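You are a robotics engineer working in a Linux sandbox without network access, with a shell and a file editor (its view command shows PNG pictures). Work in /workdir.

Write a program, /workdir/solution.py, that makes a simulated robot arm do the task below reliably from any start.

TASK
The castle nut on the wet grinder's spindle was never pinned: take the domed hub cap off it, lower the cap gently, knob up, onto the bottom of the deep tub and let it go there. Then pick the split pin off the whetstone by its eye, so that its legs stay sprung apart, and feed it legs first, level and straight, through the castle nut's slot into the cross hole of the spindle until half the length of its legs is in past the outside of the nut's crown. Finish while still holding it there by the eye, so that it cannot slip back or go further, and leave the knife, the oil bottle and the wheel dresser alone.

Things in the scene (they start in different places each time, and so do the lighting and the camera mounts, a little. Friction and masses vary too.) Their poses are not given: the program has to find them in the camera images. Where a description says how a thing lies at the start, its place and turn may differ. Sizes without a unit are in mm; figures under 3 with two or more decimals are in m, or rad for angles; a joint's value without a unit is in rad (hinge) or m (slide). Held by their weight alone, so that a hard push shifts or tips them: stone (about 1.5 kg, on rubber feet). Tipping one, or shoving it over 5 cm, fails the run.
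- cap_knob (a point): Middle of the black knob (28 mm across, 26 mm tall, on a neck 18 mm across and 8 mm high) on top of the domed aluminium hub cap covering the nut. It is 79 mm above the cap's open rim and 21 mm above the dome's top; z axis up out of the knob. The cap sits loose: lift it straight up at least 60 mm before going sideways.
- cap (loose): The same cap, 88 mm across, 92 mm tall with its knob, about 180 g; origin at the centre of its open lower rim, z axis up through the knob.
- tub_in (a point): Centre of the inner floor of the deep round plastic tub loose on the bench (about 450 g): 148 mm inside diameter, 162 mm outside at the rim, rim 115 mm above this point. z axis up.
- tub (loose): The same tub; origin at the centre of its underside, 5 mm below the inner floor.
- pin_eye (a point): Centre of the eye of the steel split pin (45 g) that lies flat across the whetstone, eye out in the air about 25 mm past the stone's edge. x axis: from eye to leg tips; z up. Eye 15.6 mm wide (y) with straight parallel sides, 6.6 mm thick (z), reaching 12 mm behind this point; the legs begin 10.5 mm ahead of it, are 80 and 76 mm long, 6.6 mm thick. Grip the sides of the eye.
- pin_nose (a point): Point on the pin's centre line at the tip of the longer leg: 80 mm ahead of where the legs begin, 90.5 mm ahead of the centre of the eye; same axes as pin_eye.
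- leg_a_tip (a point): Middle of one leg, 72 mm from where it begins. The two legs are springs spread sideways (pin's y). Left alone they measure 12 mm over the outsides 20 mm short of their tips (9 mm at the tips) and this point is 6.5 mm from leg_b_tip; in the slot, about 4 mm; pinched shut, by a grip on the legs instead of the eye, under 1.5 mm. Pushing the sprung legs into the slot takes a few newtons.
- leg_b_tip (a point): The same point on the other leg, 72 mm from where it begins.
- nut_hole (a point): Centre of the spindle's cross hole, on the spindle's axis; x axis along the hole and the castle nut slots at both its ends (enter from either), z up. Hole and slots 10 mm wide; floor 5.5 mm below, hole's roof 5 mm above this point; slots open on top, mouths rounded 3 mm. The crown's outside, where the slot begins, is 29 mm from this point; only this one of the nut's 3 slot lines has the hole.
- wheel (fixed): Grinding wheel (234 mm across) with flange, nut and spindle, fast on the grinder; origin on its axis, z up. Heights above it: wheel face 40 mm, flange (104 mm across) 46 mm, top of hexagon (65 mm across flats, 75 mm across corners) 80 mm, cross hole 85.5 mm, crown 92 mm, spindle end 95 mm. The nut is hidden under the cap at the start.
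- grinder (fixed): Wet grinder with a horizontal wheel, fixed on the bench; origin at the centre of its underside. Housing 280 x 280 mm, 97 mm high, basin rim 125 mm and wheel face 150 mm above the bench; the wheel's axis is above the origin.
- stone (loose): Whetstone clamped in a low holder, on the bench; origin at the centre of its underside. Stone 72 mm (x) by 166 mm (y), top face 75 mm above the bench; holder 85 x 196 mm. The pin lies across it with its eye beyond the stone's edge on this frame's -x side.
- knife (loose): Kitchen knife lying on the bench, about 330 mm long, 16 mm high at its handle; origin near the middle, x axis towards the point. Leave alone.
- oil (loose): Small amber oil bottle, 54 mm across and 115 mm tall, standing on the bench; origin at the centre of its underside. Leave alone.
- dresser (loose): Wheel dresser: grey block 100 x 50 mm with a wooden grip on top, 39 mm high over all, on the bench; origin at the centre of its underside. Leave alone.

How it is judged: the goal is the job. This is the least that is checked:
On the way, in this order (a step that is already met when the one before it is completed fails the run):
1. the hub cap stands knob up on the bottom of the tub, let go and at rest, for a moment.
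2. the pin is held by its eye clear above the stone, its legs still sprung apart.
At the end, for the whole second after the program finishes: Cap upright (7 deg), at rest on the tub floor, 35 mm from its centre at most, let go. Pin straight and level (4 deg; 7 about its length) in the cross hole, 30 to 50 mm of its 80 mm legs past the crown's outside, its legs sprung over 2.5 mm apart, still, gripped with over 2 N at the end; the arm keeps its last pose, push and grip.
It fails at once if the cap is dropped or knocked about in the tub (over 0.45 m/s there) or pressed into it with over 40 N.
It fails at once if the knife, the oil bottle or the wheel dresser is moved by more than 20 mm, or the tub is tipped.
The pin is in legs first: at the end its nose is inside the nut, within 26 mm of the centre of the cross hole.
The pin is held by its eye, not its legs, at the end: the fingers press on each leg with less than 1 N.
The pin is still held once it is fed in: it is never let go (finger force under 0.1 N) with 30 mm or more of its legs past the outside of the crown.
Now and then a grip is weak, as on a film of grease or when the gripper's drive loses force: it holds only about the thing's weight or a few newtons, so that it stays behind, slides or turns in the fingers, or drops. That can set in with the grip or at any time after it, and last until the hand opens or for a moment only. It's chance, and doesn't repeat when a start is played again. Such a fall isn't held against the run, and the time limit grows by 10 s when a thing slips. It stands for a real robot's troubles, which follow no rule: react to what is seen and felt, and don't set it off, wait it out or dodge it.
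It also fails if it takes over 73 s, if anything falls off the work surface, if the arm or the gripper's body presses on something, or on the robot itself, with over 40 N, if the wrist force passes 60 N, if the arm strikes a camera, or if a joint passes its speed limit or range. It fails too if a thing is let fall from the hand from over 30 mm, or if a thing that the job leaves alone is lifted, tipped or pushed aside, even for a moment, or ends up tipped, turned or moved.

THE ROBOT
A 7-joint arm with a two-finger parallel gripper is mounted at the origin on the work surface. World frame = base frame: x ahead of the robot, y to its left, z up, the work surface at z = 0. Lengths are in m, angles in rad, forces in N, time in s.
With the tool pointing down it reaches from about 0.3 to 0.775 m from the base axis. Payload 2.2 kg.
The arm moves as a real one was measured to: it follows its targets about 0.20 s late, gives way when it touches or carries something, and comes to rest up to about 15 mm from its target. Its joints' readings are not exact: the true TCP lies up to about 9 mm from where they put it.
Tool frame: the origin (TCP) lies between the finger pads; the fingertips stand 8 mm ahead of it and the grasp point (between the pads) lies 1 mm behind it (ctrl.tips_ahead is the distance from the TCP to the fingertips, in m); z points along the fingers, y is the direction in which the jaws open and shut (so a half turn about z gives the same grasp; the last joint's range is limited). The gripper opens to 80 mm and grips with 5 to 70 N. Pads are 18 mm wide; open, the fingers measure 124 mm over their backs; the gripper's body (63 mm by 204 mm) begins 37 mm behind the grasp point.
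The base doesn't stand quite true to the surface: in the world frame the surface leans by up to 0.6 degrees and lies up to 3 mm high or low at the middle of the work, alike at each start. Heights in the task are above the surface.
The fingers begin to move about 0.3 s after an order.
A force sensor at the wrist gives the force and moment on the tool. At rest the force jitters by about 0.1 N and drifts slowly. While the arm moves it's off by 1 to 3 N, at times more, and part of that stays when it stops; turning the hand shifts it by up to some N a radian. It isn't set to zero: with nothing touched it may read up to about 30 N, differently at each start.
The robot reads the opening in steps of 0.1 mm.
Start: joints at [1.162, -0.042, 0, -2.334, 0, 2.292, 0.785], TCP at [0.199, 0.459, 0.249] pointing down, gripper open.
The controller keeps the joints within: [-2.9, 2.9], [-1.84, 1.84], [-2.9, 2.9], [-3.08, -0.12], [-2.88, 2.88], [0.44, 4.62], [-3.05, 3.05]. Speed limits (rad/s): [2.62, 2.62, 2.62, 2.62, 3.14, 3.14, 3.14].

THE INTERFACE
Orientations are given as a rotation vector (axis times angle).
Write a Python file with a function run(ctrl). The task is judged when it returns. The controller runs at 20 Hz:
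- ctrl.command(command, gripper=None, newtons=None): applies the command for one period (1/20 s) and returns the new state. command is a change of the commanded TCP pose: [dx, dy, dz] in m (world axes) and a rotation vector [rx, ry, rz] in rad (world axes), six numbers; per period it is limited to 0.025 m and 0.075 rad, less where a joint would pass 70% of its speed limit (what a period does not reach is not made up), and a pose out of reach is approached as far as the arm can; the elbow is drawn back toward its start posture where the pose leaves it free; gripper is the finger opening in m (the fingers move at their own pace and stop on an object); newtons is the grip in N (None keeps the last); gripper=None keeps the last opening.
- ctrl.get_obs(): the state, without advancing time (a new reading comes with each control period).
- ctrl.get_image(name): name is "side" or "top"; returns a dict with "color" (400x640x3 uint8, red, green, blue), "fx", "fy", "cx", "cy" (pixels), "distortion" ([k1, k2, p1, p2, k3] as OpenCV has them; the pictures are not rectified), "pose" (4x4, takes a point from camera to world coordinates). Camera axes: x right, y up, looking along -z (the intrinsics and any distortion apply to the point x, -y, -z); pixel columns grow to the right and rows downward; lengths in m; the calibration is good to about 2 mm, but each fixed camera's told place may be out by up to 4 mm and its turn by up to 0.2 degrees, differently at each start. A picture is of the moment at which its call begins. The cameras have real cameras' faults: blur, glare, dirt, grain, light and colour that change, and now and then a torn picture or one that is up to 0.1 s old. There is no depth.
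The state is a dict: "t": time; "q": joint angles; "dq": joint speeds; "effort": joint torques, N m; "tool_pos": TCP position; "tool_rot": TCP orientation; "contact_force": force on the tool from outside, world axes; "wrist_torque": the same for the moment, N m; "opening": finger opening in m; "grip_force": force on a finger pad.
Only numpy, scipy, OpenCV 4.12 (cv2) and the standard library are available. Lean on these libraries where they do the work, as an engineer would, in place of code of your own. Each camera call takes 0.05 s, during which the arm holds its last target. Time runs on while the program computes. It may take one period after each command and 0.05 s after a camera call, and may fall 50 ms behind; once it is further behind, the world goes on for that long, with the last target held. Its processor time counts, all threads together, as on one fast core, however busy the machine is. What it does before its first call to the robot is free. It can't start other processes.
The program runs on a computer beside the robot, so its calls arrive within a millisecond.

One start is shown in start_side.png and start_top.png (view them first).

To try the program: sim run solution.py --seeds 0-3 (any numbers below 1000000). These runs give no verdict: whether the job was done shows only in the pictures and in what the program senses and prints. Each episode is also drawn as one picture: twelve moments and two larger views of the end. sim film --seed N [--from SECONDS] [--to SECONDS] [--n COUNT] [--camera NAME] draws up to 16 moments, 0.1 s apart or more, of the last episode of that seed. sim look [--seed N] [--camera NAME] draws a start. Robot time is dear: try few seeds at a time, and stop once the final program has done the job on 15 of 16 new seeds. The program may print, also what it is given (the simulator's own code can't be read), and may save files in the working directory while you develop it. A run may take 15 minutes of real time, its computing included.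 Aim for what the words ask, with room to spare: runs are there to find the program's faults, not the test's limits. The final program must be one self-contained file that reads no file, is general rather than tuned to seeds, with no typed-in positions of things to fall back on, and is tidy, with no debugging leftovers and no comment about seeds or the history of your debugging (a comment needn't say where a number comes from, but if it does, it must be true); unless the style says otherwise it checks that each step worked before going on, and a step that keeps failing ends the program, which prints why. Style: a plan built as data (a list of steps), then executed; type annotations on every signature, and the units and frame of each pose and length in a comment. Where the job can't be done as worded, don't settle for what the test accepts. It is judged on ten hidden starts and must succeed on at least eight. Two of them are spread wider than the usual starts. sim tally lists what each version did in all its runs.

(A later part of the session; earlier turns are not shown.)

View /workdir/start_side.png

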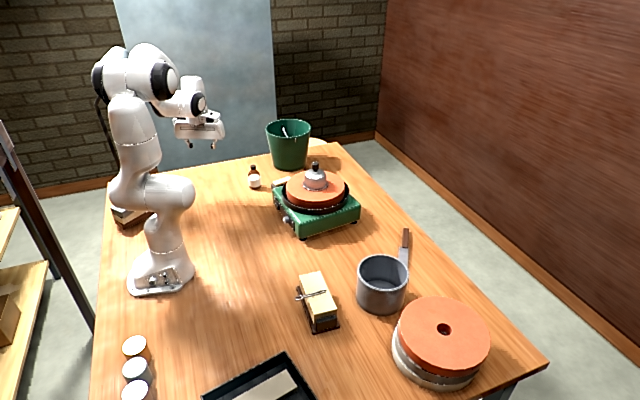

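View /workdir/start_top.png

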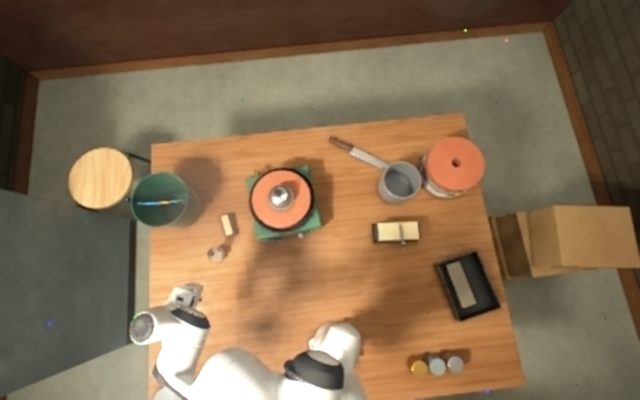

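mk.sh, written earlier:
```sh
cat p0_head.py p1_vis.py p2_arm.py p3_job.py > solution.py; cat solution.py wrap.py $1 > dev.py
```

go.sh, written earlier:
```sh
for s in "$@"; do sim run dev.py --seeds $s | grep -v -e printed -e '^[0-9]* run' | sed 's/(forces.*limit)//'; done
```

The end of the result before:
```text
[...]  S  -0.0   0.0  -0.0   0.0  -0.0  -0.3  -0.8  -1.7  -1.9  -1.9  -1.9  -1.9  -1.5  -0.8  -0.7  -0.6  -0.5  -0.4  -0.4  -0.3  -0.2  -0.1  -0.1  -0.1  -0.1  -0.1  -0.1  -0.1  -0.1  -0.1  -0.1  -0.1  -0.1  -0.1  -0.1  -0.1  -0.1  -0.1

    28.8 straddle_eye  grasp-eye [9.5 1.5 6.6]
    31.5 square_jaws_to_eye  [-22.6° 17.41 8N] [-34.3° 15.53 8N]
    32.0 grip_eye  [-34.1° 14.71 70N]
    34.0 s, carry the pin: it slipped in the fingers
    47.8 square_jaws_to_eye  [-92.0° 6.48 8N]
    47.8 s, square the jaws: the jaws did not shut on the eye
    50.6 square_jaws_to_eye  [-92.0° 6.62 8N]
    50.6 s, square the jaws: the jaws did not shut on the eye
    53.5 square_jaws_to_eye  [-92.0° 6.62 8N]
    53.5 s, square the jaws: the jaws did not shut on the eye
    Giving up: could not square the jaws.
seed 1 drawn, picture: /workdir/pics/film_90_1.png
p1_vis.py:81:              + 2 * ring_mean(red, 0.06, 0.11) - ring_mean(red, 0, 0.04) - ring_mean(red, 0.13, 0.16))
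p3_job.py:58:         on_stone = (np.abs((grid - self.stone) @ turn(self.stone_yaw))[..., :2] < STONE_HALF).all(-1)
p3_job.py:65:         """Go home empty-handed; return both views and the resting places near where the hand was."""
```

```bash
cd /workdir && cat mk.sh go.sh && cat solution.py | head -520
```

```bash
cd /workdir && wc -l p*_*.py solution.py && cat p3_job.py
```

```text
cat p0_head.py p1_vis.py p2_arm.py p3_job.py > solution.py; cat solution.py wrap.py $1 > dev.py
for s in "$@"; do sim run dev.py --seeds $s | grep -v -e printed -e '^[0-9]* run' | sed 's/(forces.*limit)//'; done
"""Put the grinder's hub cap into the tub, then feed the split pin through the castle nut.

The cameras place things to a few millimetres; touch does the rest. The jaws serve as a
caliper on the nut and on the pin's eye, and the pin tries the slot lines for the hole.

Units are m, rad, N, N m and s. Frames:
  world  the robot's base frame (x ahead, y left, z up) as the cameras see it.
  arm    the same frame as the joint readings see it; it lies some mm off the world frame.
  tool   origin at the TCP, z along the fingers, y across the jaws, x along a held pin.
  pin    origin at the centre of the eye, x towards the nose, z up.
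  slot   origin at the cross hole's centre, x along the line being tried (inwards), z up.
A yaw is a turn about z, counted from x. A wrench is [force, moment] in world axes.
"""
from dataclasses import dataclass, field
from typing import Any, Callable, Optional

import cv2
import numpy as np
from scipy import ndimage, optimize
from scipy.spatial.transform import Rotation

Array = np.ndarray
Pose = tuple[Array, Rotation]  # TCP position (m) and orientation, arm frame
Place = tuple[Array, Array]  # level grid of points (m, world), and where on it a thing can rest

# Sizes in m; a name ending in _Z is a height above the bench.
WHEEL_RADIUS, WHEEL_Z, FLANGE_Z = 0.117, 0.150, 0.156
HEXAGON_Z, HOLE_Z, CROWN_Z, SPINDLE_Z = 0.190, 0.1955, 0.202, 0.205
ACROSS_FLATS, CROWN_RADIUS = 0.065, 0.029
CAP_HEIGHT, KNOB_WIDTH = 0.092, 0.028
TUB_RIM_RADIUS, TUB_RIM_Z, TUB_FLOOR_Z = 0.0775, 0.120, 0.005
STONE_HALF, STONE_Z = np.array([0.036, 0.083]), 0.075
EYE_WIDTH, EYE_OVERHANG = 0.0156, 0.025
PIN_HALF_THICK, PIN_NOSE, LEG_LENGTH = 0.0033, 0.0905, 0.080
NOSE_HALF_THICK, PIN_LENGTH = 0.0015, 0.1025
PAD_HALF_WIDTH = 0.009
SENSOR_LEVER = 0.195  # m, from the wrist sensor down to the TCP

UP = np.array([0.0, 0.0, 1.0])


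class StepFailed(Exception):
    """A step's check failed."""


class Slipped(StepFailed):
    """The jaws have closed further than the thing they held allows."""


def require(condition: bool, why: str) -> None:
    if not condition:
        raise StepFailed(why)


def heading(yaw: float | Array) -> Array:
    """Level unit vector(s) at a yaw (rad)."""
    return np.stack([np.cos(yaw), np.sin(yaw), np.zeros_like(yaw)], -1)


def turn(yaw: float) -> Array:
    """Matrix of a turn about z (rad)."""
    return Rotation.from_rotvec(UP * yaw).as_matrix()


def at_height(point: Array, z: float) -> Array:
    """The point with its z replaced (m, the point's own frame)."""
    return np.array([point[0], point[1], z])


def span(half: float, step: float) -> Array:
    """Even steps from -half to half."""
    count = round(half / step)
    return np.arange(-count, count + 1) * step


# ---------------------------------------------------------------------------- seeing

MAP_STEP = 0.004  # m per cell of the bench map
SEARCH_STEP = 0.002  # m per cell in the search for a fallen thing
CIRCLE = heading(np.linspace(0, 2 * np.pi, 90, endpoint=False))


class View:
    """The median of a few pictures from one camera, looked up by world points."""

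    def __init__(self, shots: list[dict[str, Any]]) -> None:
        self.camera = shots[0]
        self.rgb = np.median([shot["color"] for shot in shots], axis=0).astype(np.float32)

    def pixels(self, points: Array) -> Array:
        """Column and row of points (m, world)."""
        cam = self.camera
        local = (points - cam["pose"][:3, 3]) @ cam["pose"][:3, :3]
        x, y = -local[..., 0] / local[..., 2], local[..., 1] / local[..., 2]
        k1, k2, p1, p2, k3 = cam["distortion"]
        r2 = x * x + y * y
        gain = 1 + r2 * (k1 + r2 * (k2 + r2 * k3))
        u = x * gain + 2 * p1 * x * y + p2 * (r2 + 2 * x * x)
        v = y * gain + 2 * p2 * x * y + p1 * (r2 + 2 * y * y)
        return np.stack([cam["fx"] * u + cam["cx"], cam["fy"] * v + cam["cy"]], -1)

    def colours(self, points: Array) -> Array:
        """RGB seen at an array of points (m, world)."""
        where = self.pixels(points).astype(np.float32).reshape(-1, points.shape[-2], 2)
        rgb = cv2.remap(self.rgb, where, None, cv2.INTER_CUBIC, borderMode=cv2.BORDER_REPLICATE)
        return np.maximum(rgb, 0).reshape(points.shape)

    def contrast(self, bright: Array, dark: Array) -> Array:
        """How much brighter (-1 to 1) each point is than its partner (m, world)."""
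        a, b = self.colours(np.stack([bright, dark])).mean(-1)
        return np.tanh(4 * (a - b) / (a + b + 20))


def plane(origin: Array, yaw: float, xs: Array, ys: Array) -> Array:
    """Level grid of points (m, world) about an origin: rows along the yaw, columns across."""
    return origin + xs[:, None, None] * heading(yaw) + ys[None, :, None] * heading(yaw + np.pi / 2)


def redness(rgb: Array) -> Array:
    return (rgb[..., 0] - rgb[..., 1]) / (rgb[..., 0] + rgb[..., 1] + 30)


def peak(score: Array) -> tuple[int, ...]:
    return np.unravel_index(np.argmax(score), score.shape)


def climb(score: Callable[[Array], float], steps: Array) -> tuple[Array, float]:
    """The maximum of `score` nearest to zero, and its value; `steps` sets each axis' scale."""
    simplex = np.vstack([np.zeros(len(steps)), np.eye(len(steps))])
    options = {"initial_simplex": simplex, "xatol": 0.05, "fatol": np.inf, "maxfev": 150}
    fit = optimize.minimize(lambda p: -score(p * steps), simplex[0], method="Nelder-Mead",
                            options=options)
    return fit.x * steps, -fit.fun


def bench_map(top: View, z: float) -> tuple[Array, Array, Array]:
    """Points (m, world) of the plane at height z (m), their colours, and which are in reach."""
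    points = plane(UP * z, 0.0, np.arange(0.1, 0.95, MAP_STEP), span(0.75, MAP_STEP))
    reach = np.hypot(points[..., 0], points[..., 1])
    return points, top.colours(points), (reach > 0.27) & (reach < 0.82) & (points[..., 0] > 0.2)


def ring_mean(image: Array, inner: float, outer: float) -> Array:
    """Mean of a bench map over a ring (radii in m) about each cell."""
    radius = np.hypot(*np.meshgrid(span(outer, MAP_STEP), span(outer, MAP_STEP)))
    kernel = ((radius >= inner) & (radius <= outer)).astype(np.float32)
    return cv2.filter2D(image, -1, kernel / kernel.sum())


def find_wheel(top: View) -> Array:
    """Centre of the wheel's face (m, world): a bright disc in a dark basin on a green housing."""
    points, rgb, reachable = bench_map(top, WHEEL_Z)
    red, light = redness(rgb), np.log(rgb[..., 0] + 20)
    score = (ring_mean(light, 0.100, 0.114) - ring_mean(light, 0.119, 0.131)
             + 2 * ring_mean(red, 0.06, 0.11) - ring_mean(red, 0, 0.04) - ring_mean(red, 0.13, 0.16))
    centre = points[peak(np.where(reachable, score, -1))]
    for gap in (0.008, 0.004):  # m, to either side of the edge
        def edge(shift: Array) -> float:
            rim = centre + [*shift, 0] + WHEEL_RADIUS * CIRCLE
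            return top.contrast(rim - gap * CIRCLE, rim + gap * CIRCLE).mean()
        best, quality = climb(edge, np.full(2, gap))
        centre = centre + [*best, 0]
    require(quality > 0.25, "the grinding wheel is not to be seen")
    return centre


def fit_tub_rim(view: View, guess: Array, search: float) -> tuple[Array, float]:
    """Centre (m, world) and score of the tub's bright rim within `search` (m) of a guess."""
    def ridge(centre: Array) -> Array:
        rim = centre[..., None, :] + TUB_RIM_RADIUS * CIRCLE
        return (view.contrast(rim, rim - 0.008 * CIRCLE)
                + 0.5 * view.contrast(rim, rim + 0.008 * CIRCLE)).mean(-1)
    centres = plane(guess, 0.0, span(search, 0.003), span(search, 0.003))
    coarse = centres[peak(ridge(centres))]
    best, quality = climb(lambda shift: ridge(coarse + [*shift, 0]), np.full(2, 0.002))
    return coarse + [*best, 0], quality


def find_tub(top: View, side: View, wheel: Array) -> tuple[Array, Array]:
    """The grey disc with the best rim in both views is the tub.

    Returns its floor's centre and the side view's place for it less the top view's (m, world).
    """
    points, rgb, reachable = bench_map(top, TUB_RIM_Z)
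    red = redness(rgb)
    score = ring_mean(red, 0.095, 0.115) - ring_mean(red, 0, 0.075)
    score[~reachable | (np.linalg.norm(points - wheel, axis=-1) < 0.2)] = -1
    candidates = []
    for _ in range(3):
        guess = points[peak(score)]
        score[np.linalg.norm(points - guess, axis=-1) < 0.1] = -1
        from_top, top_quality = fit_tub_rim(top, guess, 0.027)
        from_side, side_quality = fit_tub_rim(side, from_top, 0.015)
        candidates.append((top_quality + side_quality, from_top, from_side))
    quality, from_top, from_side = max(candidates, key=lambda candidate: candidate[0])
    require(quality > 0.8, "the tub is not to be seen")
    return at_height((from_top + from_side) / 2, TUB_FLOOR_Z), from_side - from_top


def find_stone(top: View, taken: list[Array]) -> tuple[Array, float]:
    """Centre (m, world) and yaw (rad) of the stone's pale top face, away from `taken` places."""
    points, rgb, free = bench_map(top, STONE_Z)
    red, light = redness(rgb), np.log(rgb[..., 1] + 20)
    pale = np.minimum(light - np.median(light[free]), 4 * (np.median(red[free]) - red))
    pale = np.clip(pale, -0.1, 0.3)
    for place in taken:
        free &= np.linalg.norm((points - place)[..., :2], axis=-1) > 0.11
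    cells = plane(np.zeros(3), 0.0, span(0.112, MAP_STEP), span(0.112, MAP_STEP))
    yaws, scores = np.radians(np.arange(-90, 90, 10)), []
    for yaw in yaws:
        outside = (np.abs(cells @ turn(yaw))[..., :2] - STONE_HALF).max(-1)
        face, border = outside < 0, (outside >= 0) & (outside < 0.014)
        kernel = face / face.sum() - 0.7 * border / border.sum()
        scores.append(cv2.filter2D(pale, -1, kernel) * free)
    require(np.max(scores) > 0.05, "the whetstone is not to be seen")
    k, row, column = peak(np.array(scores))
    centre, yaw = points[row, column], yaws[k]
    outline = np.array([(s * STONE_HALF[0], y, 0) for s in (-1, 1) for y in span(0.075, 0.005)]
                       + [(x, s * STONE_HALF[1], 0) for s in (-1, 1) for x in span(0.03, 0.003)])
    normal = np.trunc(outline / [*STONE_HALF, 1])
    for gap in (0.007, 0.0035):  # m, to either side of the edge
        def edge(shift: Array) -> float:
            pairs = np.stack([outline - gap * normal, outline + gap * normal])
            inner, outer = top.colours(centre + [*shift[:2], 0] + pairs @ turn(yaw + shift[2]).T)
            return (inner - outer)[:, 1].mean()
        best, _ = climb(edge, np.array([gap, gap, 10 * gap]))
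        centre, yaw = centre + [*best[:2], 0], yaw + best[2]
    return centre, yaw


# Points on the pin and just beside it (m, pin frame).
PIN_BODY = np.array([(x, y, 0) for x in span(0.01, 0.002) for y in (-0.005, 0.005)]
                    + [(x, y, 0) for x in np.arange(0.012, 0.088, 0.003) for y in (-0.002, 0.002)])
PIN_FLANK = PIN_BODY + np.sign(PIN_BODY) * [0, 0.010, 0]


def fit_pin_on_stone(view: View, stone: Array, stone_yaw: float) -> tuple[float, float, float]:
    """The eye's place along the stone (m), the pin's yaw on it (rad), and the fit's score."""
    cell = 0.001  # m
    xs, ys = np.arange(-0.09, 0.033, cell), span(0.1, cell)  # m, stone frame
    rgb = view.colours(plane(stone + UP * PIN_HALF_THICK, stone_yaw, xs, ys))
    plain = ndimage.median_filter(rgb[:, ::4], size=(1, 13, 1)).repeat(4, axis=1)[:, :len(ys)]
    odd = np.linalg.norm(rgb - plain, axis=-1)
    odd = cv2.GaussianBlur(np.tanh(odd / (np.percentile(odd[:, 35:-35], 96) + 1)), (0, 0), 1.5)
    along, yaw = (grid[..., None] for grid in np.meshgrid(span(0.07, cell), span(0.36, 0.02)))

    def cover(shape: Array) -> Array:
        x = -STONE_HALF[0] - EYE_OVERHANG + shape[:, 0] * np.cos(yaw) - shape[:, 1] * np.sin(yaw)
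        y = along + shape[:, 0] * np.sin(yaw) + shape[:, 1] * np.cos(yaw)
        cells = [(x - xs[0]) / cell, (y - ys[0]) / cell]
        return ndimage.map_coordinates(odd, cells, order=1).mean(-1)
    score = cover(PIN_BODY) - cover(PIN_FLANK)
    best = peak(score)
    return along[best][0], yaw[best][0], score[best]


def find_pin(top: View, side: View, stone: Array, stone_yaw: float) -> tuple[Array, float]:
    """Centre of the eye (m, world) and yaw (rad) of the pin as it lies across the stone."""
    fits = np.array([fit_pin_on_stone(view, stone, stone_yaw) for view in (top, side)])
    if np.ptp(fits[:, 0]) < 0.015:
        along, yaw, quality = fits[0, 0], fits[:, 1].mean(), fits[:, 2].sum()
    else:
        along, yaw, quality = fits[np.argmax(fits[:, 2])]
    require(quality > 0.2, "the pin is not to be seen on the stone")
    eye = [-STONE_HALF[0] - EYE_OVERHANG, along, PIN_HALF_THICK]  # m, from the stone's centre
    return stone + turn(stone_yaw) @ eye, stone_yaw + yaw


def find_slot_yaw(top: View, wheel: Array) -> float:
    """Yaw (rad, world) of one slot line, from the six bright teeth of the crown."""
    radii = np.array([0.020, 0.023, 0.026])[:, None, None]  # m
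    rgb = top.colours(at_height(wheel, CROWN_Z - 0.002) + radii * CIRCLE)
    light = np.log(rgb.mean(-1) + 10).mean(0)
    wave = -np.mean(light * (CIRCLE[:, 0] + 1j * CIRCLE[:, 1]) ** 6)
    return np.angle(wave) / 6


def pattern(rgb: Array) -> Array:
    """Brightness along the first axis, scaled to zero mean and about unit spread."""
    grey = rgb.mean(-1)
    return (grey - grey.mean(0)) / (grey.std(0) + 2)


def find_cap(views: list[View], before: list[View], was_at: Array, places: list[Place]) -> Array:
    """Centre of the upright cap's rim (m, world), by how it looked at `was_at` (m, world)."""
    points = np.vstack([grid[::2, ::2][mask[::2, ::2]] for grid, mask in places])
    rings = ((0.004, 0.082), (0.008, 0.078), (0.022, 0.054), (0.032, 0.044))  # radius, height in m
    surface = np.vstack([radius * CIRCLE[::9] + UP * z for radius, z in rings])[:, None]
    moved = np.linalg.norm(points - was_at, axis=-1) > 0.015
    score = np.zeros(len(points))
    for view, old in zip(views, before):
        now, then = view.colours(points + surface), old.colours(points + surface)
        likeness = (pattern(old.colours(was_at + surface)) * pattern(now)).mean(0)
        change = np.abs(now - then * (np.median(now) + 1) / (np.median(then) + 1)).mean((0, 2))
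        unchanged = np.maximum(1 - 5 * change / (now.mean((0, 2)) + 10), 0)
        tint = np.abs(redness(now)).mean(0)
        score += likeness - 2 * tint - unchanged * moved
    require(score.max() > 0.5, "the cap is not to be seen standing upright")
    return points[np.argmax(score)]


def new_streaks(view: View, before: View, grid: Array) -> Array:
    """Over a grid (m, world): how much (0 to 1) a thin thing shows that was not there before."""
    details = []
    for picture in (view, before):
        rgb = np.minimum(picture.colours(grid), 255)
        plain = cv2.medianBlur(rgb.astype(np.uint8), 21)
        details.append((rgb - plain) / (plain.mean(-1, keepdims=True) + 40))
    strength = np.minimum(np.linalg.norm(details[0], axis=-1),
                          np.linalg.norm(details[0] - details[1], axis=-1))
    return np.tanh(strength / (0.15 + 4 * np.median(strength))).astype(np.float32)


def find_fallen_pin(views: list[View], before: list[View], disparity: Array,
                    places: list[Place]) -> tuple[Array, float]:
    """Centre of the eye (m, world) and yaw (rad) of a pin lying flat on one of the places.

    `disparity` (m, world) is the side view's place for a thing less the top view's.
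    """
    middle = PIN_NOSE - PIN_LENGTH / 2  # m, pin frame x
    cells = plane(np.zeros(3), 0.0, span(0.066, SEARCH_STEP), span(0.066, SEARCH_STEP))
    yaws, kernels = np.radians(np.arange(-110, 250, 6)), []
    for yaw in yaws:
        x, y, _ = np.moveaxis(cells @ turn(yaw) + [middle, 0, 0], -1, 0)
        outside = np.minimum(np.hypot(x / 1.4, y) - EYE_WIDTH / 2,
                             np.hypot(x - np.clip(x, 0, PIN_NOSE - 0.005), y) - 0.005)
        body, border = outside < 0, (outside > 0.003) & (outside < 0.012)
        kernels.append(body / body.sum() - 1.3 * border / border.sum())
    found = []
    for grid, mask in places:
        grid = grid + UP * PIN_HALF_THICK
        top = new_streaks(views[0], before[0], grid)
        side = new_streaks(views[1], before[1], grid + disparity)
        for yaw, kernel in zip(yaws, kernels):
            from_top = cv2.filter2D(top, -1, kernel)
            from_side = cv2.dilate(cv2.filter2D(side, -1, kernel), np.ones((3, 3)))
            score = (from_top + from_side + 2 * np.minimum(from_top, from_side)) * mask
            found.append((score.max(), grid[peak(score)] - middle * heading(yaw), yaw))
    quality, eye, yaw = max(found, key=lambda candidate: candidate[0])
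    require(quality > 0.5, "the fallen pin is not to be seen")
    xs = middle + span(0.08, SEARCH_STEP)  # m, pin frame
    strip = plane(eye + disparity, yaw, xs, span(0.04, SEARCH_STEP))
    profile = np.sort(new_streaks(views[1], before[1], strip)[:, 12:-12], axis=1)[:, -3:].mean(1)
    seen = ndimage.binary_closing(profile > 0.7 * np.median(profile[20:-20]), np.ones(5))
    runs, _ = ndimage.label(seen)
    extent = xs[runs == runs[len(xs) // 2]]
    if abs(np.ptp(extent) - PIN_LENGTH) < 0.015:  # the sharper side view shows both ends
        eye = eye + (extent.mean() - middle) * heading(yaw)
    return eye, yaw


# ---------------------------------------------------------------------------- moving

DT = 0.05  # s, control period
# The arm's links in modified Denavit-Hartenberg form (m, m, rad).
LINK_A = (0, 0, 0, 0.0825, -0.0825, 0, 0.088)
LINK_D = (0.333, 0, 0.316, 0, 0.384, 0, 0)
LINK_TWIST = np.array([0, -1, 1, 1, -1, 1, 1]) * np.pi / 2
# A rough model of how the arm gives way and sticks.
JOINT_STIFFNESS = np.diag([40.0, 30, 50, 25, 35, 25, 10])  # N m/rad
TOOL_STIFFNESS = np.diag([400.0, 400, 400, 15, 15, 15])  # N/m and N m/rad
JOINT_FRICTION = np.array([0.53, 0.93, 0.61, 0.84, 0.55, 0.46, 0.32])  # N m
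TOP_SPEED, TOP_TURN_RATE = 0.40, 1.25  # m/s, rad/s
BUMP_FORCE = 18.0  # N, ends a free move


def jacobian(joints: Array, tcp: Array) -> Array:
    """TCP twist per joint motion, given the joint angles (rad) and the TCP (m, arm frame)."""
    axes, origin, columns = np.eye(3), np.zeros(3), []
    links = Rotation.from_euler("XZ", np.c_[LINK_TWIST, joints]).as_matrix()
    for a, d, link in zip(LINK_A, LINK_D, links):
        origin = origin + a * axes[:, 0]
        axes = axes @ link
        origin = origin + d * axes[:, 2]
        columns.append(np.r_[np.cross(axes[:, 2], tcp - origin), axes[:, 2]])
    return np.array(columns).T


def hand(yaw: float, pitch: float = 0.0) -> Rotation:
    """Fingers down, with the tool's x at a yaw and raised by a pitch (rad, arm frame)."""
    return Rotation.from_euler("ZYX", [yaw, -pitch, np.pi])


def twist(to: Pose, start: Pose) -> Array:
    """Shift (m) and rotation vector (rad) from one pose to another, arm frame."""
    return np.r_[to[0] - start[0], (to[1] * start[1].inv()).as_rotvec()]


def displaced(pose: Pose, by: Array) -> Pose:
    """A pose moved by a twist (m and rad, arm frame)."""
    return pose[0] + by[:3], Rotation.from_rotvec(by[3:]) * pose[1]


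def limited(vector: Array, length: float, angle: float) -> Array:
    """A twist cut down to a length (m) and an angle (rad)."""
    sizes = np.linalg.norm(vector.reshape(2, 3), axis=1) + 1e-12
    return vector * np.minimum(1, [length, angle] / sizes).repeat(3)


class Arm:
    """Makes the measured TCP follow a goal in spite of the arm's lag, sag and stiction."""

    def __init__(self, ctrl: Any) -> None:
        self.ctrl = ctrl
        self.history = [ctrl.get_obs()]
        self.sent = self.pose  # the controller's target
        self.goals = [self.pose] * 3  # oldest first; the arm should now be at the oldest
        self.error = np.zeros(6)  # m and rad, arm frame
        self.growth = np.zeros(6)  # m and rad, arm frame: the error's last change
        self.trim = np.zeros(6)  # m and rad, arm frame: the integral term
        self.drag = np.zeros(7)  # share of each joint's friction being made up for, -1 to 1
        self.jaws: tuple[Optional[float], Optional[float]] = (None, None)  # m and N ordered
        self.least_opening = -np.inf  # m; below this the held thing has slipped

    @property
    def obs(self) -> dict[str, Any]:
        return self.history[-1]

    @property
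    def pos(self) -> Array:
        """Measured TCP (m, arm frame)."""
        return np.array(self.obs["tool_pos"])

    @property
    def pose(self) -> Pose:
        return self.pos, Rotation.from_rotvec(self.obs["tool_rot"])

    @property
    def yaw(self) -> float:
        """Measured yaw of the tool's x (rad, arm frame)."""
        x, y, _ = self.pose[1].apply([1, 0, 0])
        return np.arctan2(y, x)

    @property
    def goal(self) -> Pose:
        return self.goals[-1]

    def shifted(self, shift: Array) -> Pose:
        """The goal moved by a shift (m, arm frame)."""
        return self.goal[0] + shift, self.goal[1]

    def wrench(self, periods: int = 1) -> Array:
        """Median wrench of the last few periods."""
        recent = self.history[-periods:]
        return np.median([np.r_[o["contact_force"], o["wrist_torque"]] for o in recent], axis=0)

    def send(self, change: Array) -> None:
        """Move the controller's target by a twist (m and rad, arm frame) for one period."""
        self.history.append(self.ctrl.command(change, *self.jaws))
        self.sent = displaced(self.sent, change)
        if self.obs["opening"] < self.least_opening:
            self.least_opening = -np.inf
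            raise Slipped("it slipped in the fingers")

    def track(self, goal: Pose) -> None:
        """One period of PID control, with feedforward of speed, acceleration and friction."""
        error = twist(self.goals[0], self.pose)
        advance, last_advance = twist(goal, self.goals[2]), twist(self.goals[2], self.goals[1])
        jac = jacobian(self.obs["q"], self.pos)
        wanted = np.linalg.pinv(jac) @ (advance + 0.22 * error)  # rad, per joint
        self.drag = np.clip(self.drag + wanted / 0.0013, -1, 1)
        stiffness = JOINT_STIFFNESS + jac.T @ TOOL_STIFFNESS @ jac
        friction = jac @ np.linalg.solve(stiffness, JOINT_FRICTION * self.drag)
        self.trim = limited(self.trim + 0.04 * limited(error, 0.002, 0.008), 0.025, 0.07)
        growth = error - self.error
        feedback = 0.85 * error + 1.5 * growth + 2.0 * (growth - self.growth) + self.trim
        feedforward = 2.2 * advance + 4.6 * (advance - last_advance) + friction
        self.goals, self.error, self.growth = self.goals[1:] + [goal], error, growth
        self.send(limited(twist(displaced(goal, feedback + feedforward), self.sent), 0.0245, 0.073))

    def hold(self, seconds: float) -> None:
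        for _ in range(round(seconds / DT)):
            self.track(self.goal)

    def settle(self, tolerance: float = 0.0015, seconds: float = 0.6) -> None:
        """Hold until the TCP is within a tolerance (m) of the goal, or the time is up."""
        self.hold(2 * DT)
        for _ in range(round(seconds / DT)):
            self.track(self.goal)
            miss = np.linalg.norm(self.error[:3])  # m
            if miss < tolerance:
                return
            if miss > 0.003 and np.linalg.norm(self.growth[:3]) < 0.001:  # at rest, far off
                self.trim += 0.15 * self.error

    def move(self, *poses: Pose, pivot: float = 0.0) -> None:
        """Go smoothly through poses; the point `pivot` (m) along the tool's x goes straight."""
        lever = np.array([pivot, 0, 0])  # m, tool frame
        stops = [(pos + rot.apply(lever), rot) for pos, rot in (self.goal, *poses)]
        steps = np.zeros((0, 6))
        for start, end in zip(stops, stops[1:]):
            way = twist(end, start)
            length, angle = np.linalg.norm(way.reshape(2, 3), axis=1)
            cruise = max(length / TOP_SPEED, angle / TOP_TURN_RATE)  # s
            ramp = np.clip(max(1.9 * np.cbrt(length), 0.6 * np.cbrt(angle)), 0.3, 0.7)  # s
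            pace = np.convolve(np.ones(int(cruise / DT) + 1), np.hanning(int(ramp / DT) + 2)[1:-1])
            overlap = min(7, len(pace) // 3, len(steps) // 3)
            steps = np.vstack([steps, np.zeros((len(pace) - overlap, 6))])
            steps[-len(pace):] += np.outer(pace / pace.sum(), way)
        zero, pose = self.wrench(3), stops[0]
        for step in steps[:-1]:
            pose = displaced(pose, step)
            self.track((pose[0] - pose[1].apply(lever), pose[1]))
            if np.linalg.norm((self.wrench(2) - zero)[:3]) > BUMP_FORCE:
                self.goals = [self.pose] * 3
                raise StepFailed("the hand bumped into something")
        self.track(poses[-1])

    def travel(self, to: Pose, height: float) -> None:
        """Rise to a height (m, arm frame), cross over and come down on a pose."""
        self.move((at_height(self.goal[0], height), self.goal[1]),
                  (at_height(to[0], height), to[1]), to)

    def feel(self, direction: Array, distance: float, speed: float, force: float = 2.5) -> bool:
        """Creep along a direction (arm frame; m, m/s) until a force (N) resists; did it?"""
        start, rot = self.goal
        zero = self.wrench(3)
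        pushes = [0.0]
        for travelled in np.linspace(0, distance, max(2, round(distance / speed / DT) + 1))[1:]:
            self.track((start + direction * travelled, rot))
```

```text
    74 p0_head.py
   276 p1_vis.py
   208 p2_arm.py
   499 p3_job.py
  1057 solution.py
  2114 total

# ---------------------------------------------------------------------------- the steps

FULL_OPENING = 0.080  # m
CAP_YAW = np.pi / 2  # rad, arm: the hand's yaw with the cap
KNOB_DEPTH = 0.007  # m, TCP below the knob's top: keeps the hand's body above the tub's rim
CLEAR_Z, PIN_CARRY_Z, CAP_CARRY_Z = 0.24, 0.275, 0.333  # m, arm: TCP heights for crossing over
SIXTH = np.pi / 3  # rad, between slot lines
OUTSIDE = np.array([-0.042, 0.0, 0.0])  # m, slot: where the nose waits before the mouth
FED_IN = LEG_LENGTH / 2 - CROWN_RADIUS  # m, slot x of the nose with half the legs in


@dataclass
class Job:
    """What is known so far."""

    arm: Arm
    tips: float  # m, from the TCP to the fingertips
    home: Pose  # arm: the start pose, which hides nothing from the cameras
    first_views: list[View] = field(init=False)  # top and side, taken from `home`
    disparity: Array = field(init=False)  # m, world: side view minus top view
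    wheel: Array = field(init=False)  # m, world: centre of the wheel's face
    tub: Array = field(init=False)  # m, world: centre of the tub's floor
    stone: Array = field(init=False)  # m, world: centre of the stone's top face
    stone_yaw: float = field(init=False)  # rad, world
    stone_top: float = field(init=False)  # m, arm: the stone's height as felt
    cap: Array = field(init=False)  # m, world: centre of the cap's rim
    eye: Array = field(init=False)  # m, world: centre of the pin's eye
    pin_yaw: float = field(init=False)  # rad, world
    grasp: Array = field(init=False)  # m, arm: the TCP when gripping the eye
    eye_drop: float = field(init=False)  # m, tool z of the eye's centre in that grasp
    nose: Array = field(init=False)  # m, tool: the held pin's nose
    pitch: float = field(init=False)  # rad, arm: the hand's pitch that makes the held pin level
    hole: Array = field(init=False)  # m, arm: centre of the cross hole
    slot_yaw: float = field(init=False)  # rad, world: one slot line, as seen
    lines: list[float] = field(init=False)  # rad, arm: the slot lines, the one to try first
    offset: Array = field(default_factory=lambda: np.zeros(3))  # m, arm minus world, as felt

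    def pin_pose(self, nose: Array) -> Pose:
        """The pose that holds the pin along the current line, its nose at a point (m, slot)."""
        rot = hand(self.lines[0], self.pitch)
        return self.hole + turn(self.lines[0]) @ nose - rot.apply(self.nose), rot

    def nose_in_slot(self) -> Array:
        """Where the held pin's nose is now (m, slot)."""
        pos, rot = self.arm.pose
        return (pos + rot.apply(self.nose) - self.hole) @ turn(self.lines[0])

    def in_arm_frame(self, point: Array) -> Array:
        """Best guess (m, arm) at a point (m, world): the offset holds only in part elsewhere."""
        return point + self.offset * [0.75, 0.5, 1]

    def resting_places(self, around: Array) -> list[Place]:
        """Grids (m, world) on each surface near a point, with masks of where that surface is."""
        grid = plane(at_height(around, 0), 0.0, span(0.24, SEARCH_STEP), span(0.24, SEARCH_STEP))
        to_wheel, to_tub = (np.linalg.norm((grid - centre)[..., :2], axis=-1)
                            for centre in (self.wheel, self.tub))
        on_stone = (np.abs((grid - self.stone) @ turn(self.stone_yaw))[..., :2] < STONE_HALF).all(-1)
        masks = {0.0: (to_wheel > 0.14) & (to_tub > 0.085) & ~on_stone,
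                 TUB_FLOOR_Z: to_tub < 0.035, STONE_Z: on_stone,
                 WHEEL_Z: (to_wheel > 0.07) & (to_wheel < WHEEL_RADIUS), FLANGE_Z: to_wheel < 0.012}
        return [(grid + UP * z, mask) for z, mask in masks.items() if mask.any()]

    def step_back_and_look(self) -> tuple[list[View], list[Place]]:
        """Go home empty-handed; return both views and the resting places near where the hand was."""
        arm, lost_at = self.arm, self.arm.pos
        arm.goals = [arm.pose] * 3
        arm.open(0.05)
        arm.travel(self.home, max(lost_at[2], 0.30))
        arm.rest()
        return [arm.look("top"), arm.look("side")], self.resting_places(lost_at)


def survey(job: Job) -> None:
    """Find everything while the arm is still out of the way."""
    job.first_views = top, side = [job.arm.look("top"), job.arm.look("side")]
    job.wheel = find_wheel(top)
    job.cap = at_height(job.wheel, FLANGE_Z)
    job.tub, job.disparity = find_tub(top, side, job.wheel)
    job.stone, job.stone_yaw = find_stone(top, [job.wheel, job.tub])
    job.eye, job.pin_yaw = find_pin(top, side, job.stone, job.stone_yaw)


def feel_knob(job: Job) -> None:
    """Touch the top of the knob with nearly shut fingers to learn its height."""
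    arm = job.arm
    touching = job.cap + job.offset + UP * (CAP_HEIGHT + job.tips)  # m, arm
    arm.jaws = (0.008, 40.0)
    arm.travel((touching + UP * 0.018, hand(CAP_YAW)), FLANGE_Z + CAP_HEIGHT + 0.03)
    arm.settle(0.003)
    require(arm.feel(-UP, 0.034, 0.028), "the knob is not under the fingers")
    job.offset[2] += arm.pos[2] - touching[2]
    arm.jaws = (0.064, None)
    arm.move(arm.shifted(UP * 0.004))


def grip_knob(job: Job) -> None:
    arm = job.arm
    arm.open(0.064)
    arm.move((job.cap + job.offset + UP * (CAP_HEIGHT - KNOB_DEPTH), hand(CAP_YAW)))
    width = arm.close(50.0, give_way=True)
    require(abs(width - KNOB_WIDTH) < 0.004, "the jaws did not shut on the knob")
    job.offset[:2] = (arm.goal[0] - job.cap)[:2]
    require(arm.obs["grip_force"] > 25, "the grip on the knob is weak")
    arm.least_opening = width - 0.008


def put_cap_in_tub(job: Job) -> None:
    arm = job.arm
    standing = job.in_arm_frame(job.tub) + UP * (CAP_HEIGHT - KNOB_DEPTH)  # m, arm
    arm.travel((standing + UP * 0.025, hand(CAP_YAW)), CAP_CARRY_Z)
    arm.settle(0.003)
    require(arm.feel(-UP, 0.04, 0.025), "the cap did not meet the tub's floor")
    if arm.obs["grip_force"] < 0.3 or abs(arm.obs["opening"] - KNOB_WIDTH) > 0.004:
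        raise Slipped("the knob is no longer between the pads")
    arm.open(0.052)
    require(arm.obs["opening"] > KNOB_WIDTH + 0.01, "the jaws did not let go of the knob")


def look_at_nut(job: Job) -> None:
    arm = job.arm
    job.slot_yaw = find_slot_yaw(arm.look("top"), job.wheel)
    arm.move((at_height(arm.goal[0], CLEAR_Z), arm.goal[1]))


def lower_round_nut(job: Job, z: float) -> None:
    """Lower the open fingers round the nut to a height (m, arm); shift if one lands on it."""
    arm = job.arm
    for _ in range(3):
        zero = arm.wrench(3)
        if not arm.feel(-UP, arm.goal[0][2] - z, 0.04, 3.5):
            return
        load, across = arm.wrench() - zero, heading(arm.yaw + np.pi / 2)
        roll = load[3:] @ heading(arm.yaw) - SENSOR_LEVER * load[:3] @ across  # N m about the TCP
        arm.move(arm.shifted(UP * 0.006), arm.shifted(UP * 0.006 + np.sign(roll) * 0.006 * across))
        arm.settle()
    raise StepFailed("a finger keeps landing on the nut")


def centre_on_crown(job: Job) -> None:
    """Clamp the crown across two pairs of teeth; each clamp fixes the axis in one direction."""
    arm = job.arm
    first = job.slot_yaw + SIXTH * round((1.3 - job.slot_yaw) / SIXTH)  # rad, arm
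    arm.jaws = (FULL_OPENING, None)
    arm.move((at_height(job.wheel + job.offset, CLEAR_Z - 0.01), hand(first)))
    arm.settle(0.003)
    lower_round_nut(job, HEXAGON_Z + 0.005 + job.tips + job.offset[2])
    normals, distances = [], []  # of the jaws' mid-plane; m, arm
    for yaw in (first, first - SIXTH):
        if normals:
            arm.move((arm.goal[0], hand(yaw)))
        width = arm.close(40.0, give_way=True)
        normals.append(heading(arm.yaw + np.pi / 2)[:2])
        distances.append(normals[-1] @ arm.pos[:2])
        arm.open(FULL_OPENING)
        require(abs(width - 2 * CROWN_RADIUS) < 0.003, "the jaws did not shut on the crown")
    job.hole = at_height(np.linalg.solve(normals, distances), HOLE_Z + job.offset[2])
    job.offset[:2] = (job.hole - job.wheel)[:2]
    job.slot_yaw = first - SIXTH


def hexagon_width(skew: Array) -> Array:
    """Opening (m) of jaws shut on the hexagon at a skew (rad) to its flats."""
    pad = 0.0133  # m, flat width of a pad
    skew = np.abs((skew + SIXTH / 2) % SIXTH - SIXTH / 2)
    corners = ACROSS_FLATS / np.cos(SIXTH / 2)
    return np.where(corners * np.sin(SIXTH / 2 - skew) < pad, corners * np.cos(SIXTH / 2 - skew),
                    ACROSS_FLATS / np.cos(skew) + pad * np.tan(skew))


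def gauge_flats(job: Job) -> None:
    """Clamp the hexagon askew, each way, to find its turn; the slots open on its flats."""
    arm, skew = job.arm, 0.14  # rad
    square = job.slot_yaw - SIXTH / 2  # rad, arm: the hand's yaw with the pads flat on the hexagon
    arm.move((at_height(job.hole, arm.goal[0][2]), hand(square + skew)))
    lower_round_nut(job, HEXAGON_Z - 0.005 + job.offset[2])
    yaws, widths = [], []
    for side in (1, -1, 1, -1):
        if yaws:
            arm.move((arm.goal[0], hand(square + side * skew)))
        widths.append(arm.close(15.0, give_way=True))
        yaws.append(arm.yaw)
        arm.open(FULL_OPENING)
        if len(yaws) > 1:
            candidates = square + span(SIXTH / 2, 0.002)
            misfit = np.abs(hexagon_width(candidates[:, None] - yaws) - widths).max(1)
            square = candidates[np.argmin(misfit)]
            if max(widths[-2:]) < ACROSS_FLATS + 0.007:
                break
    require(misfit.min() < 0.001, "the openings do not fit the hexagon")
    outward = np.arctan2(job.hole[1], job.hole[0]) / 2  # rad, arm: easiest on the wrist
    middle = square + SIXTH / 2
    middle += SIXTH * round((outward - middle) / SIXTH)
    job.lines = sorted(middle + SIXTH * np.array([0, -1, 1]), key=abs)


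def straddle_eye(job: Job) -> None:
    """Feel the stone's top and its edge with the fingers astride the pin, and plan the grasp."""
    arm, ahead = job.arm, heading(job.pin_yaw)
    eye, rot = job.in_arm_frame(job.eye), hand(job.stone_yaw)  # m, arm
    arm.move((at_height(arm.goal[0], CLEAR_Z), arm.goal[1]))
    arm.jaws = (0.042, None)
    above = eye + ahead * 0.034 + UP * (job.tips + 0.017)  # m, arm
    arm.move((at_height(above, CLEAR_Z - 0.02), rot), (above, rot))
    arm.settle(0.003)
    require(arm.feel(-UP, 0.035, 0.025), "the stone is not under the fingers")
    job.stone_top = arm.pos[2] - job.tips
    eye[2] = job.stone_top + PIN_HALF_THICK
    body_half = np.array([0.0315, 0.102])  # m, tool x and y: the hand's body
    to_tub = np.abs((job.tub - job.eye) @ turn(job.pin_yaw))[:2]  # m, pin frame
    if np.linalg.norm(np.maximum(to_tub - body_half, 0)) < TUB_RIM_RADIUS + 0.012:
        grasp_by_tips(job, eye)  # any lower, and the hand's body would rest on the tub
        return
    arm.move(arm.shifted(UP * 0.005), (eye + UP * 0.010, rot), (eye, rot))
    require(arm.feel(ahead, 0.03, 0.025, 2.0), "the stone's edge is not before the fingers")
    job.grasp, job.eye_drop = arm.goal[0] - ahead * (EYE_OVERHANG - PAD_HALF_WIDTH), 0.0
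    require(np.linalg.norm(job.grasp - eye) < 0.012, "the stone's edge is not where it was seen")
    job.offset[:2] += (job.grasp - eye)[:2]


def grasp_by_tips(job: Job, eye: Array) -> None:
    """Plan to grip the eye (m, arm) with the fingertips just clear of what the pin lies on."""
    job.eye_drop = job.tips - PIN_HALF_THICK + 0.0007
    job.grasp = eye + UP * job.eye_drop
    job.arm.move(job.arm.shifted(UP * 0.003), (job.grasp + UP * 0.003, hand(job.pin_yaw)))
    job.arm.settle()


def squarest_yaw(yaws: list[float], widths: list[float]) -> float:
    """The yaw (rad, arm) of the eye's sides that best explains the openings (m) found so far."""
    candidates = yaws[0] + span(0.45, 0.003)[:, None, None]
    side_lengths = np.linspace(0.007, 0.012, 11)[None, :, None]  # m of the eye's side on the pads
    expected = EYE_WIDTH - 0.0002 + side_lengths * np.abs(candidates - yaws)
    weights = 0.6 ** np.arange(len(yaws))[::-1]  # each pinch may nudge the pin
    misfit = (expected - widths) ** 2 @ weights + (0.04 * (side_lengths[..., 0] - 0.010)) ** 2
    return candidates[peak(-misfit)[0], 0, 0]


def square_jaws_to_eye(job: Job) -> None:
    """Friction keeps a skewed eye skewed, so pinch lightly and turn until the opening is least."""
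    arm = job.arm
    yaws, widths = [], []
    for _ in range(6):
        arm.move((job.grasp, hand(job.pin_yaw)))
        widths.append(arm.close(8.0))
        yaws.append(arm.yaw)
        require(-0.001 < widths[-1] - EYE_WIDTH < 0.006, "the jaws did not shut on the eye")
        yaw = squarest_yaw(yaws, widths)
        if abs(yaw - yaws[-1]) < 0.012 + 0.004 * len(yaws):
            return
        job.pin_yaw = yaw
        arm.open(0.027)
    raise StepFailed("the jaws do not come square to the eye")


def grip_eye(job: Job) -> None:
    arm = job.arm
    width = arm.close(70.0)
    if width < EYE_WIDTH - 0.003:
        raise Slipped("the eye was squeezed out of the jaws")
    if arm.obs["grip_force"] < 35:
        arm.open(0.034)
        raise StepFailed("the grip on the eye is weak")
    arm.least_opening = width - 0.001
    job.nose, job.pitch = np.array([PIN_NOSE, 0, job.eye_drop]), 0.0


def carry_pin(job: Job) -> None:
    """Bring the nose above the spindle, from so high that a drooping pin is felt coming down."""
    arm = job.arm
    high, low = PIN_CARRY_Z - HOLE_Z, 0.022  # m, slot z
    arm.move((at_height(arm.goal[0], PIN_CARRY_Z), arm.goal[1]),
             job.pin_pose(np.array([-0.006, 0, high])))
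    arm.settle(0.003)
    require(not arm.feel(-UP, high - low, 0.05, 3.0), "the pin droops in the fingers")
    arm.settle()
    require(arm.obs["grip_force"] > 35, "the grip on the eye has weakened")


def feel_nose_height(job: Job) -> None:
    """Rest the nose on the spindle's end; the force grows from the height at which it touches."""
    arm = job.arm
    resting = SPINDLE_Z - HOLE_Z + NOSE_HALF_THICK  # m, slot z
    stiffness = 500.0  # N/m, of the held pin at its nose
    heights, forces = [], []
    for _ in range(36):
        arm.track(arm.shifted(-UP * 0.0005))
        heights.append(job.nose_in_slot()[2] - resting)
        forces.append(arm.wrench()[2])
        if len(forces) > 6 and min(forces[-2:]) - np.median(forces[:-4]) > 1.0:
            break
    else:
        raise StepFailed("the pin's nose did not meet the spindle")
    onsets = heights[-1] + np.arange(0, 0.006, 0.0001)  # m
    residual = forces - stiffness * np.maximum(onsets[:, None] - heights, 0)
    sag = onsets[np.argmin(residual.std(axis=1))]  # m, of the nose below where it was thought
    require(sag < heights[0] - 0.002, "the pin droops in the fingers")
    job.nose[2] += sag
    job.pitch += (sag - np.clip(sag, -0.0012, 0.0012)) / PIN_NOSE
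    arm.move(arm.shifted(UP * 0.008), job.pin_pose(at_height(OUTSIDE, resting + 0.005)),
             job.pin_pose(OUTSIDE))


def push_pin(job: Job, start: float, z: float) -> float:
    """Feed the nose in from x = `start` at height z, yielding sideways; return the x reached.

    All three are in m, slot frame.
    """
    arm, axes = job.arm, turn(job.lines[0])
    arm.move(job.pin_pose(np.array([start, 0, z])))
    arm.settle(0.001, 0.3)
    zero = arm.wrench(4)
    for x in np.arange(start, FED_IN + 0.008, 0.019 * DT):
        arm.track(job.pin_pose(np.array([x, 0, z])))
        sideways, resistance, _ = (arm.wrench() - zero)[3:] @ axes / SENSOR_LEVER  # N
        job.nose[1] += 0.0003 * (np.clip(sideways, -0.8, 0.8) - np.clip(sideways, -0.2, 0.2))
        reached = job.nose_in_slot()[0]
        if reached > FED_IN - 0.001 or resistance > (5.0 if reached < -0.008 else 10.0):
            break
    arm.goals = [job.pin_pose(np.array([min(reached + 0.001, FED_IN), 0, z]))] * 3
    return reached


def feed_pin(job: Job) -> None:
    """Try the slot lines in turn, each at a few heights: the nose can catch on the hole's lip."""
    arm = job.arm
    for _ in job.lines:
        start = OUTSIDE[0]
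        for lift in (0.0, 0.0025, -0.0025):  # m
            reached = push_pin(job, start, OUTSIDE[2] + lift)
            if reached > FED_IN - 0.004:
                return
            start = reached - 0.007
        arm.move(job.pin_pose(OUTSIDE))
        require(reached > 0.004 - CROWN_RADIUS, "the pin's nose does not enter the slot")
        job.lines = job.lines[1:] + job.lines[:1]
        arm.move(job.pin_pose(OUTSIDE), pivot=PIN_NOSE - OUTSIDE[0])
    raise StepFailed("the pin was stopped on all three slot lines")


def feel_slot_wall(job: Job) -> None:
    """Check that the legs really are in the nut: a small sideways move has to meet resistance."""
    arm, along = job.arm, heading(job.lines[0])
    arm.hold(0.3)
    centred, zero = arm.goal, arm.wrench(3)
    for _ in range(16):
        arm.track(arm.shifted(0.0004 * np.cross(UP, along)))
        if (zero - arm.wrench(2))[3:] @ along / SENSOR_LEVER > 0.7:  # N
            arm.move(centred)
            return
    arm.move(centred, job.pin_pose(OUTSIDE))
    raise StepFailed("the legs are not between the slot's walls")


def hold_pin(job: Job) -> None:
    arm = job.arm
    arm.settle(0.0007)
    arm.rest()
    for _ in range(8):
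        arm.send(np.zeros(6))
    require(arm.obs["grip_force"] > 2, "the pin is not held")
    require(abs(job.nose_in_slot()[0] - FED_IN) < 0.005, "the pin is not half way in")


def find_cap_again(job: Job) -> Optional[str]:
    """Find a cap that has slipped; one that stands in the tub needs no more handling."""
    views, places = job.step_back_and_look()
    on_nut = at_height(job.wheel, FLANGE_Z)  # m, world
    cap = find_cap(views, job.first_views, on_nut, places)
    job.cap = on_nut if cap[2] == FLANGE_Z else cap
    return "look at the nut" if job.cap[2] == TUB_FLOOR_Z else None


def lay_pin_down(job: Job) -> Optional[str]:
    """Lay a badly held pin along the stone, swinging down about its nose in case it hangs."""
    arm, yaw = job.arm, job.stone_yaw + np.pi / 2
    arm.least_opening, arm.goals = -np.inf, [arm.pose] * 3
    arm.hold(0.4)
    if arm.obs["opening"] < 0.003:
        return "find the pin again"
    arm.least_opening = 0.003
    nose = job.nose_in_slot()
    if np.linalg.norm(nose) < -OUTSIDE[0] and abs(nose[2]) < 0.004:
        arm.move(job.pin_pose(OUTSIDE))
    pivot = at_height(job.in_arm_frame(job.stone), job.stone_top + job.tips) + 0.05 * heading(yaw)
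    radius = PIN_NOSE - 0.004  # m
    arm.travel((pivot + UP * (radius + 0.015), hand(yaw)), PIN_CARRY_Z)
    for share in np.linspace(0, 1, 50):
        angle = np.pi / 4 * (1 + np.cos(np.pi * share))  # rad, of the TCP above the pivot
        lift = 0.015 * (1 - share) ** 2 + 0.001  # m
        arm.track((pivot + radius * (np.sin(angle) * UP - np.cos(angle) * heading(yaw)) + UP * lift,
                   hand(yaw)))
    arm.settle()
    arm.open(0.034)
    job.pin_yaw = yaw
    grasp_by_tips(job, at_height(arm.goal[0], job.stone_top + PIN_HALF_THICK))
    return None


def tip_pin_flat(job: Job) -> Optional[str]:
    """A fallen pin may stand on the edge of its eye: push it over with a fingertip."""
    arm, across = job.arm, heading(job.pin_yaw + np.pi / 2)
    if not -0.001 < arm.obs["opening"] - 2 * PIN_HALF_THICK < 0.003:
        return "find the pin again"
    arm.open(0.036)
    raised, rot = job.grasp + UP * 0.009, hand(job.pin_yaw)  # m, arm
    toppled = across * (PIN_HALF_THICK + EYE_WIDTH / 2)  # m, arm: shift of the eye's centre
    arm.move((raised, rot), (raised + across * 0.026, rot), (raised + toppled, rot))
    job.grasp = job.grasp + toppled
    return None


def find_pin_again(job: Job) -> None:
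    """Find a pin that has slipped out, and lower the fingers astride its eye."""
    arm = job.arm
    pinched_legs = 0.002 < arm.obs["opening"] < 0.0055
    views, places = job.step_back_and_look()
    eye, yaw = find_fallen_pin(views, job.first_views, job.disparity, places)
    if pinched_legs and np.linalg.norm(eye - job.eye) < 0.02:  # so the eye is at the other end
        eye = eye + (2 * PIN_NOSE - PIN_LENGTH) * heading(yaw)
        yaw += np.pi if yaw < 1.2 else -np.pi
    job.eye, job.pin_yaw = eye, yaw
    require(0.28 < np.linalg.norm(eye[:2]) < 0.77, "the pin lies out of reach")
    eye = job.in_arm_frame(eye)  # m, arm
    arm.jaws = (0.036, None)
    arm.travel((eye + UP * 0.09, hand(yaw)), PIN_CARRY_Z)
    arm.settle(0.003)
    require(not arm.feel(-UP, 0.065, 0.07, 5.0), "something is in the hand's way to the pin")
    arm.settle(0.003)
    if np.isclose(job.eye[2], STONE_Z + PIN_HALF_THICK):
        surface = job.stone_top  # m, arm
    else:
        require(arm.feel(-UP, 0.03, 0.025), "there is nothing under the pin's eye")
        surface = arm.pos[2] - job.tips
    grasp_by_tips(job, at_height(eye, surface + PIN_HALF_THICK))


# ---------------------------------------------------------------------------- the plan

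@dataclass(frozen=True)
class Step:
    """One step of the plan. Its action may return the name of a step to go on with."""

    name: str
    action: Callable[[Job], Optional[str]]
    on_failure: Optional[str] = None  # step to go to when a check fails (default: this one)
    on_slip: Optional[str] = None  # the same when the held thing slips (default: on_failure)
    then: Optional[str] = None  # step to go to when it has worked (default: the next one)


DONE = "done"
MAX_FAILURES = 3  # of one step

PLAN = [
    Step("survey the bench", survey),
    Step("feel the knob", feel_knob, on_failure="find the cap again"),
    Step("grip the knob", grip_knob),
    Step("put the cap in the tub", put_cap_in_tub, on_slip="find the cap again"),
    Step("look at the nut", look_at_nut),
    Step("centre on the crown", centre_on_crown),
    Step("gauge the flats", gauge_flats),
    Step("straddle the eye", straddle_eye),
    Step("square the jaws", square_jaws_to_eye, on_failure="tip the pin flat"),
    Step("grip the eye", grip_eye, on_slip="find the pin again"),
    Step("carry the pin", carry_pin, on_failure="lay the pin down"),
    Step("feel the nose's height", feel_nose_height, on_failure="lay the pin down"),
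    Step("feed the pin", feed_pin, on_failure="carry the pin", on_slip="lay the pin down"),
    Step("feel the slot's wall", feel_slot_wall, on_failure="lay the pin down"),
    Step("hold the pin", hold_pin, then=DONE),
    # Reached only after a failure.
    Step("find the cap again", find_cap_again, then="feel the knob"),
    Step("lay the pin down", lay_pin_down, on_slip="find the pin again", then="square the jaws"),
    Step("tip the pin flat", tip_pin_flat, then="square the jaws"),
    Step("find the pin again", find_pin_again, then="square the jaws"),
]


def run(ctrl: Any) -> None:
    """Execute the plan; a step that keeps failing ends the program."""
    cv2.setNumThreads(1)
    arm = Arm(ctrl)
    job = Job(arm, ctrl.tips_ahead, arm.pose)
    names = [step.name for step in PLAN]
    failures = dict.fromkeys(names, 0)
    name = names[0]
    while name != DONE:
        index = names.index(name)
        step = PLAN[index]
        try:
            name = step.action(job) or step.then or names[index + 1]
        except StepFailed as failure:
            print(f"{arm.obs['t']:.1f} s, {name}: {failure}")
            failures[name] += 1
            if failures[name] == MAX_FAILURES:
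                print(f"Giving up: could not {name}.")
                return
            name = (isinstance(failure, Slipped) and step.on_slip) or step.on_failure or name
    depth = job.nose_in_slot()[0] + CROWN_RADIUS  # m, past the crown's outside
    print(f"Done: the pin is held with about {depth * 1000:.0f} mm of its legs in the nut.")
```

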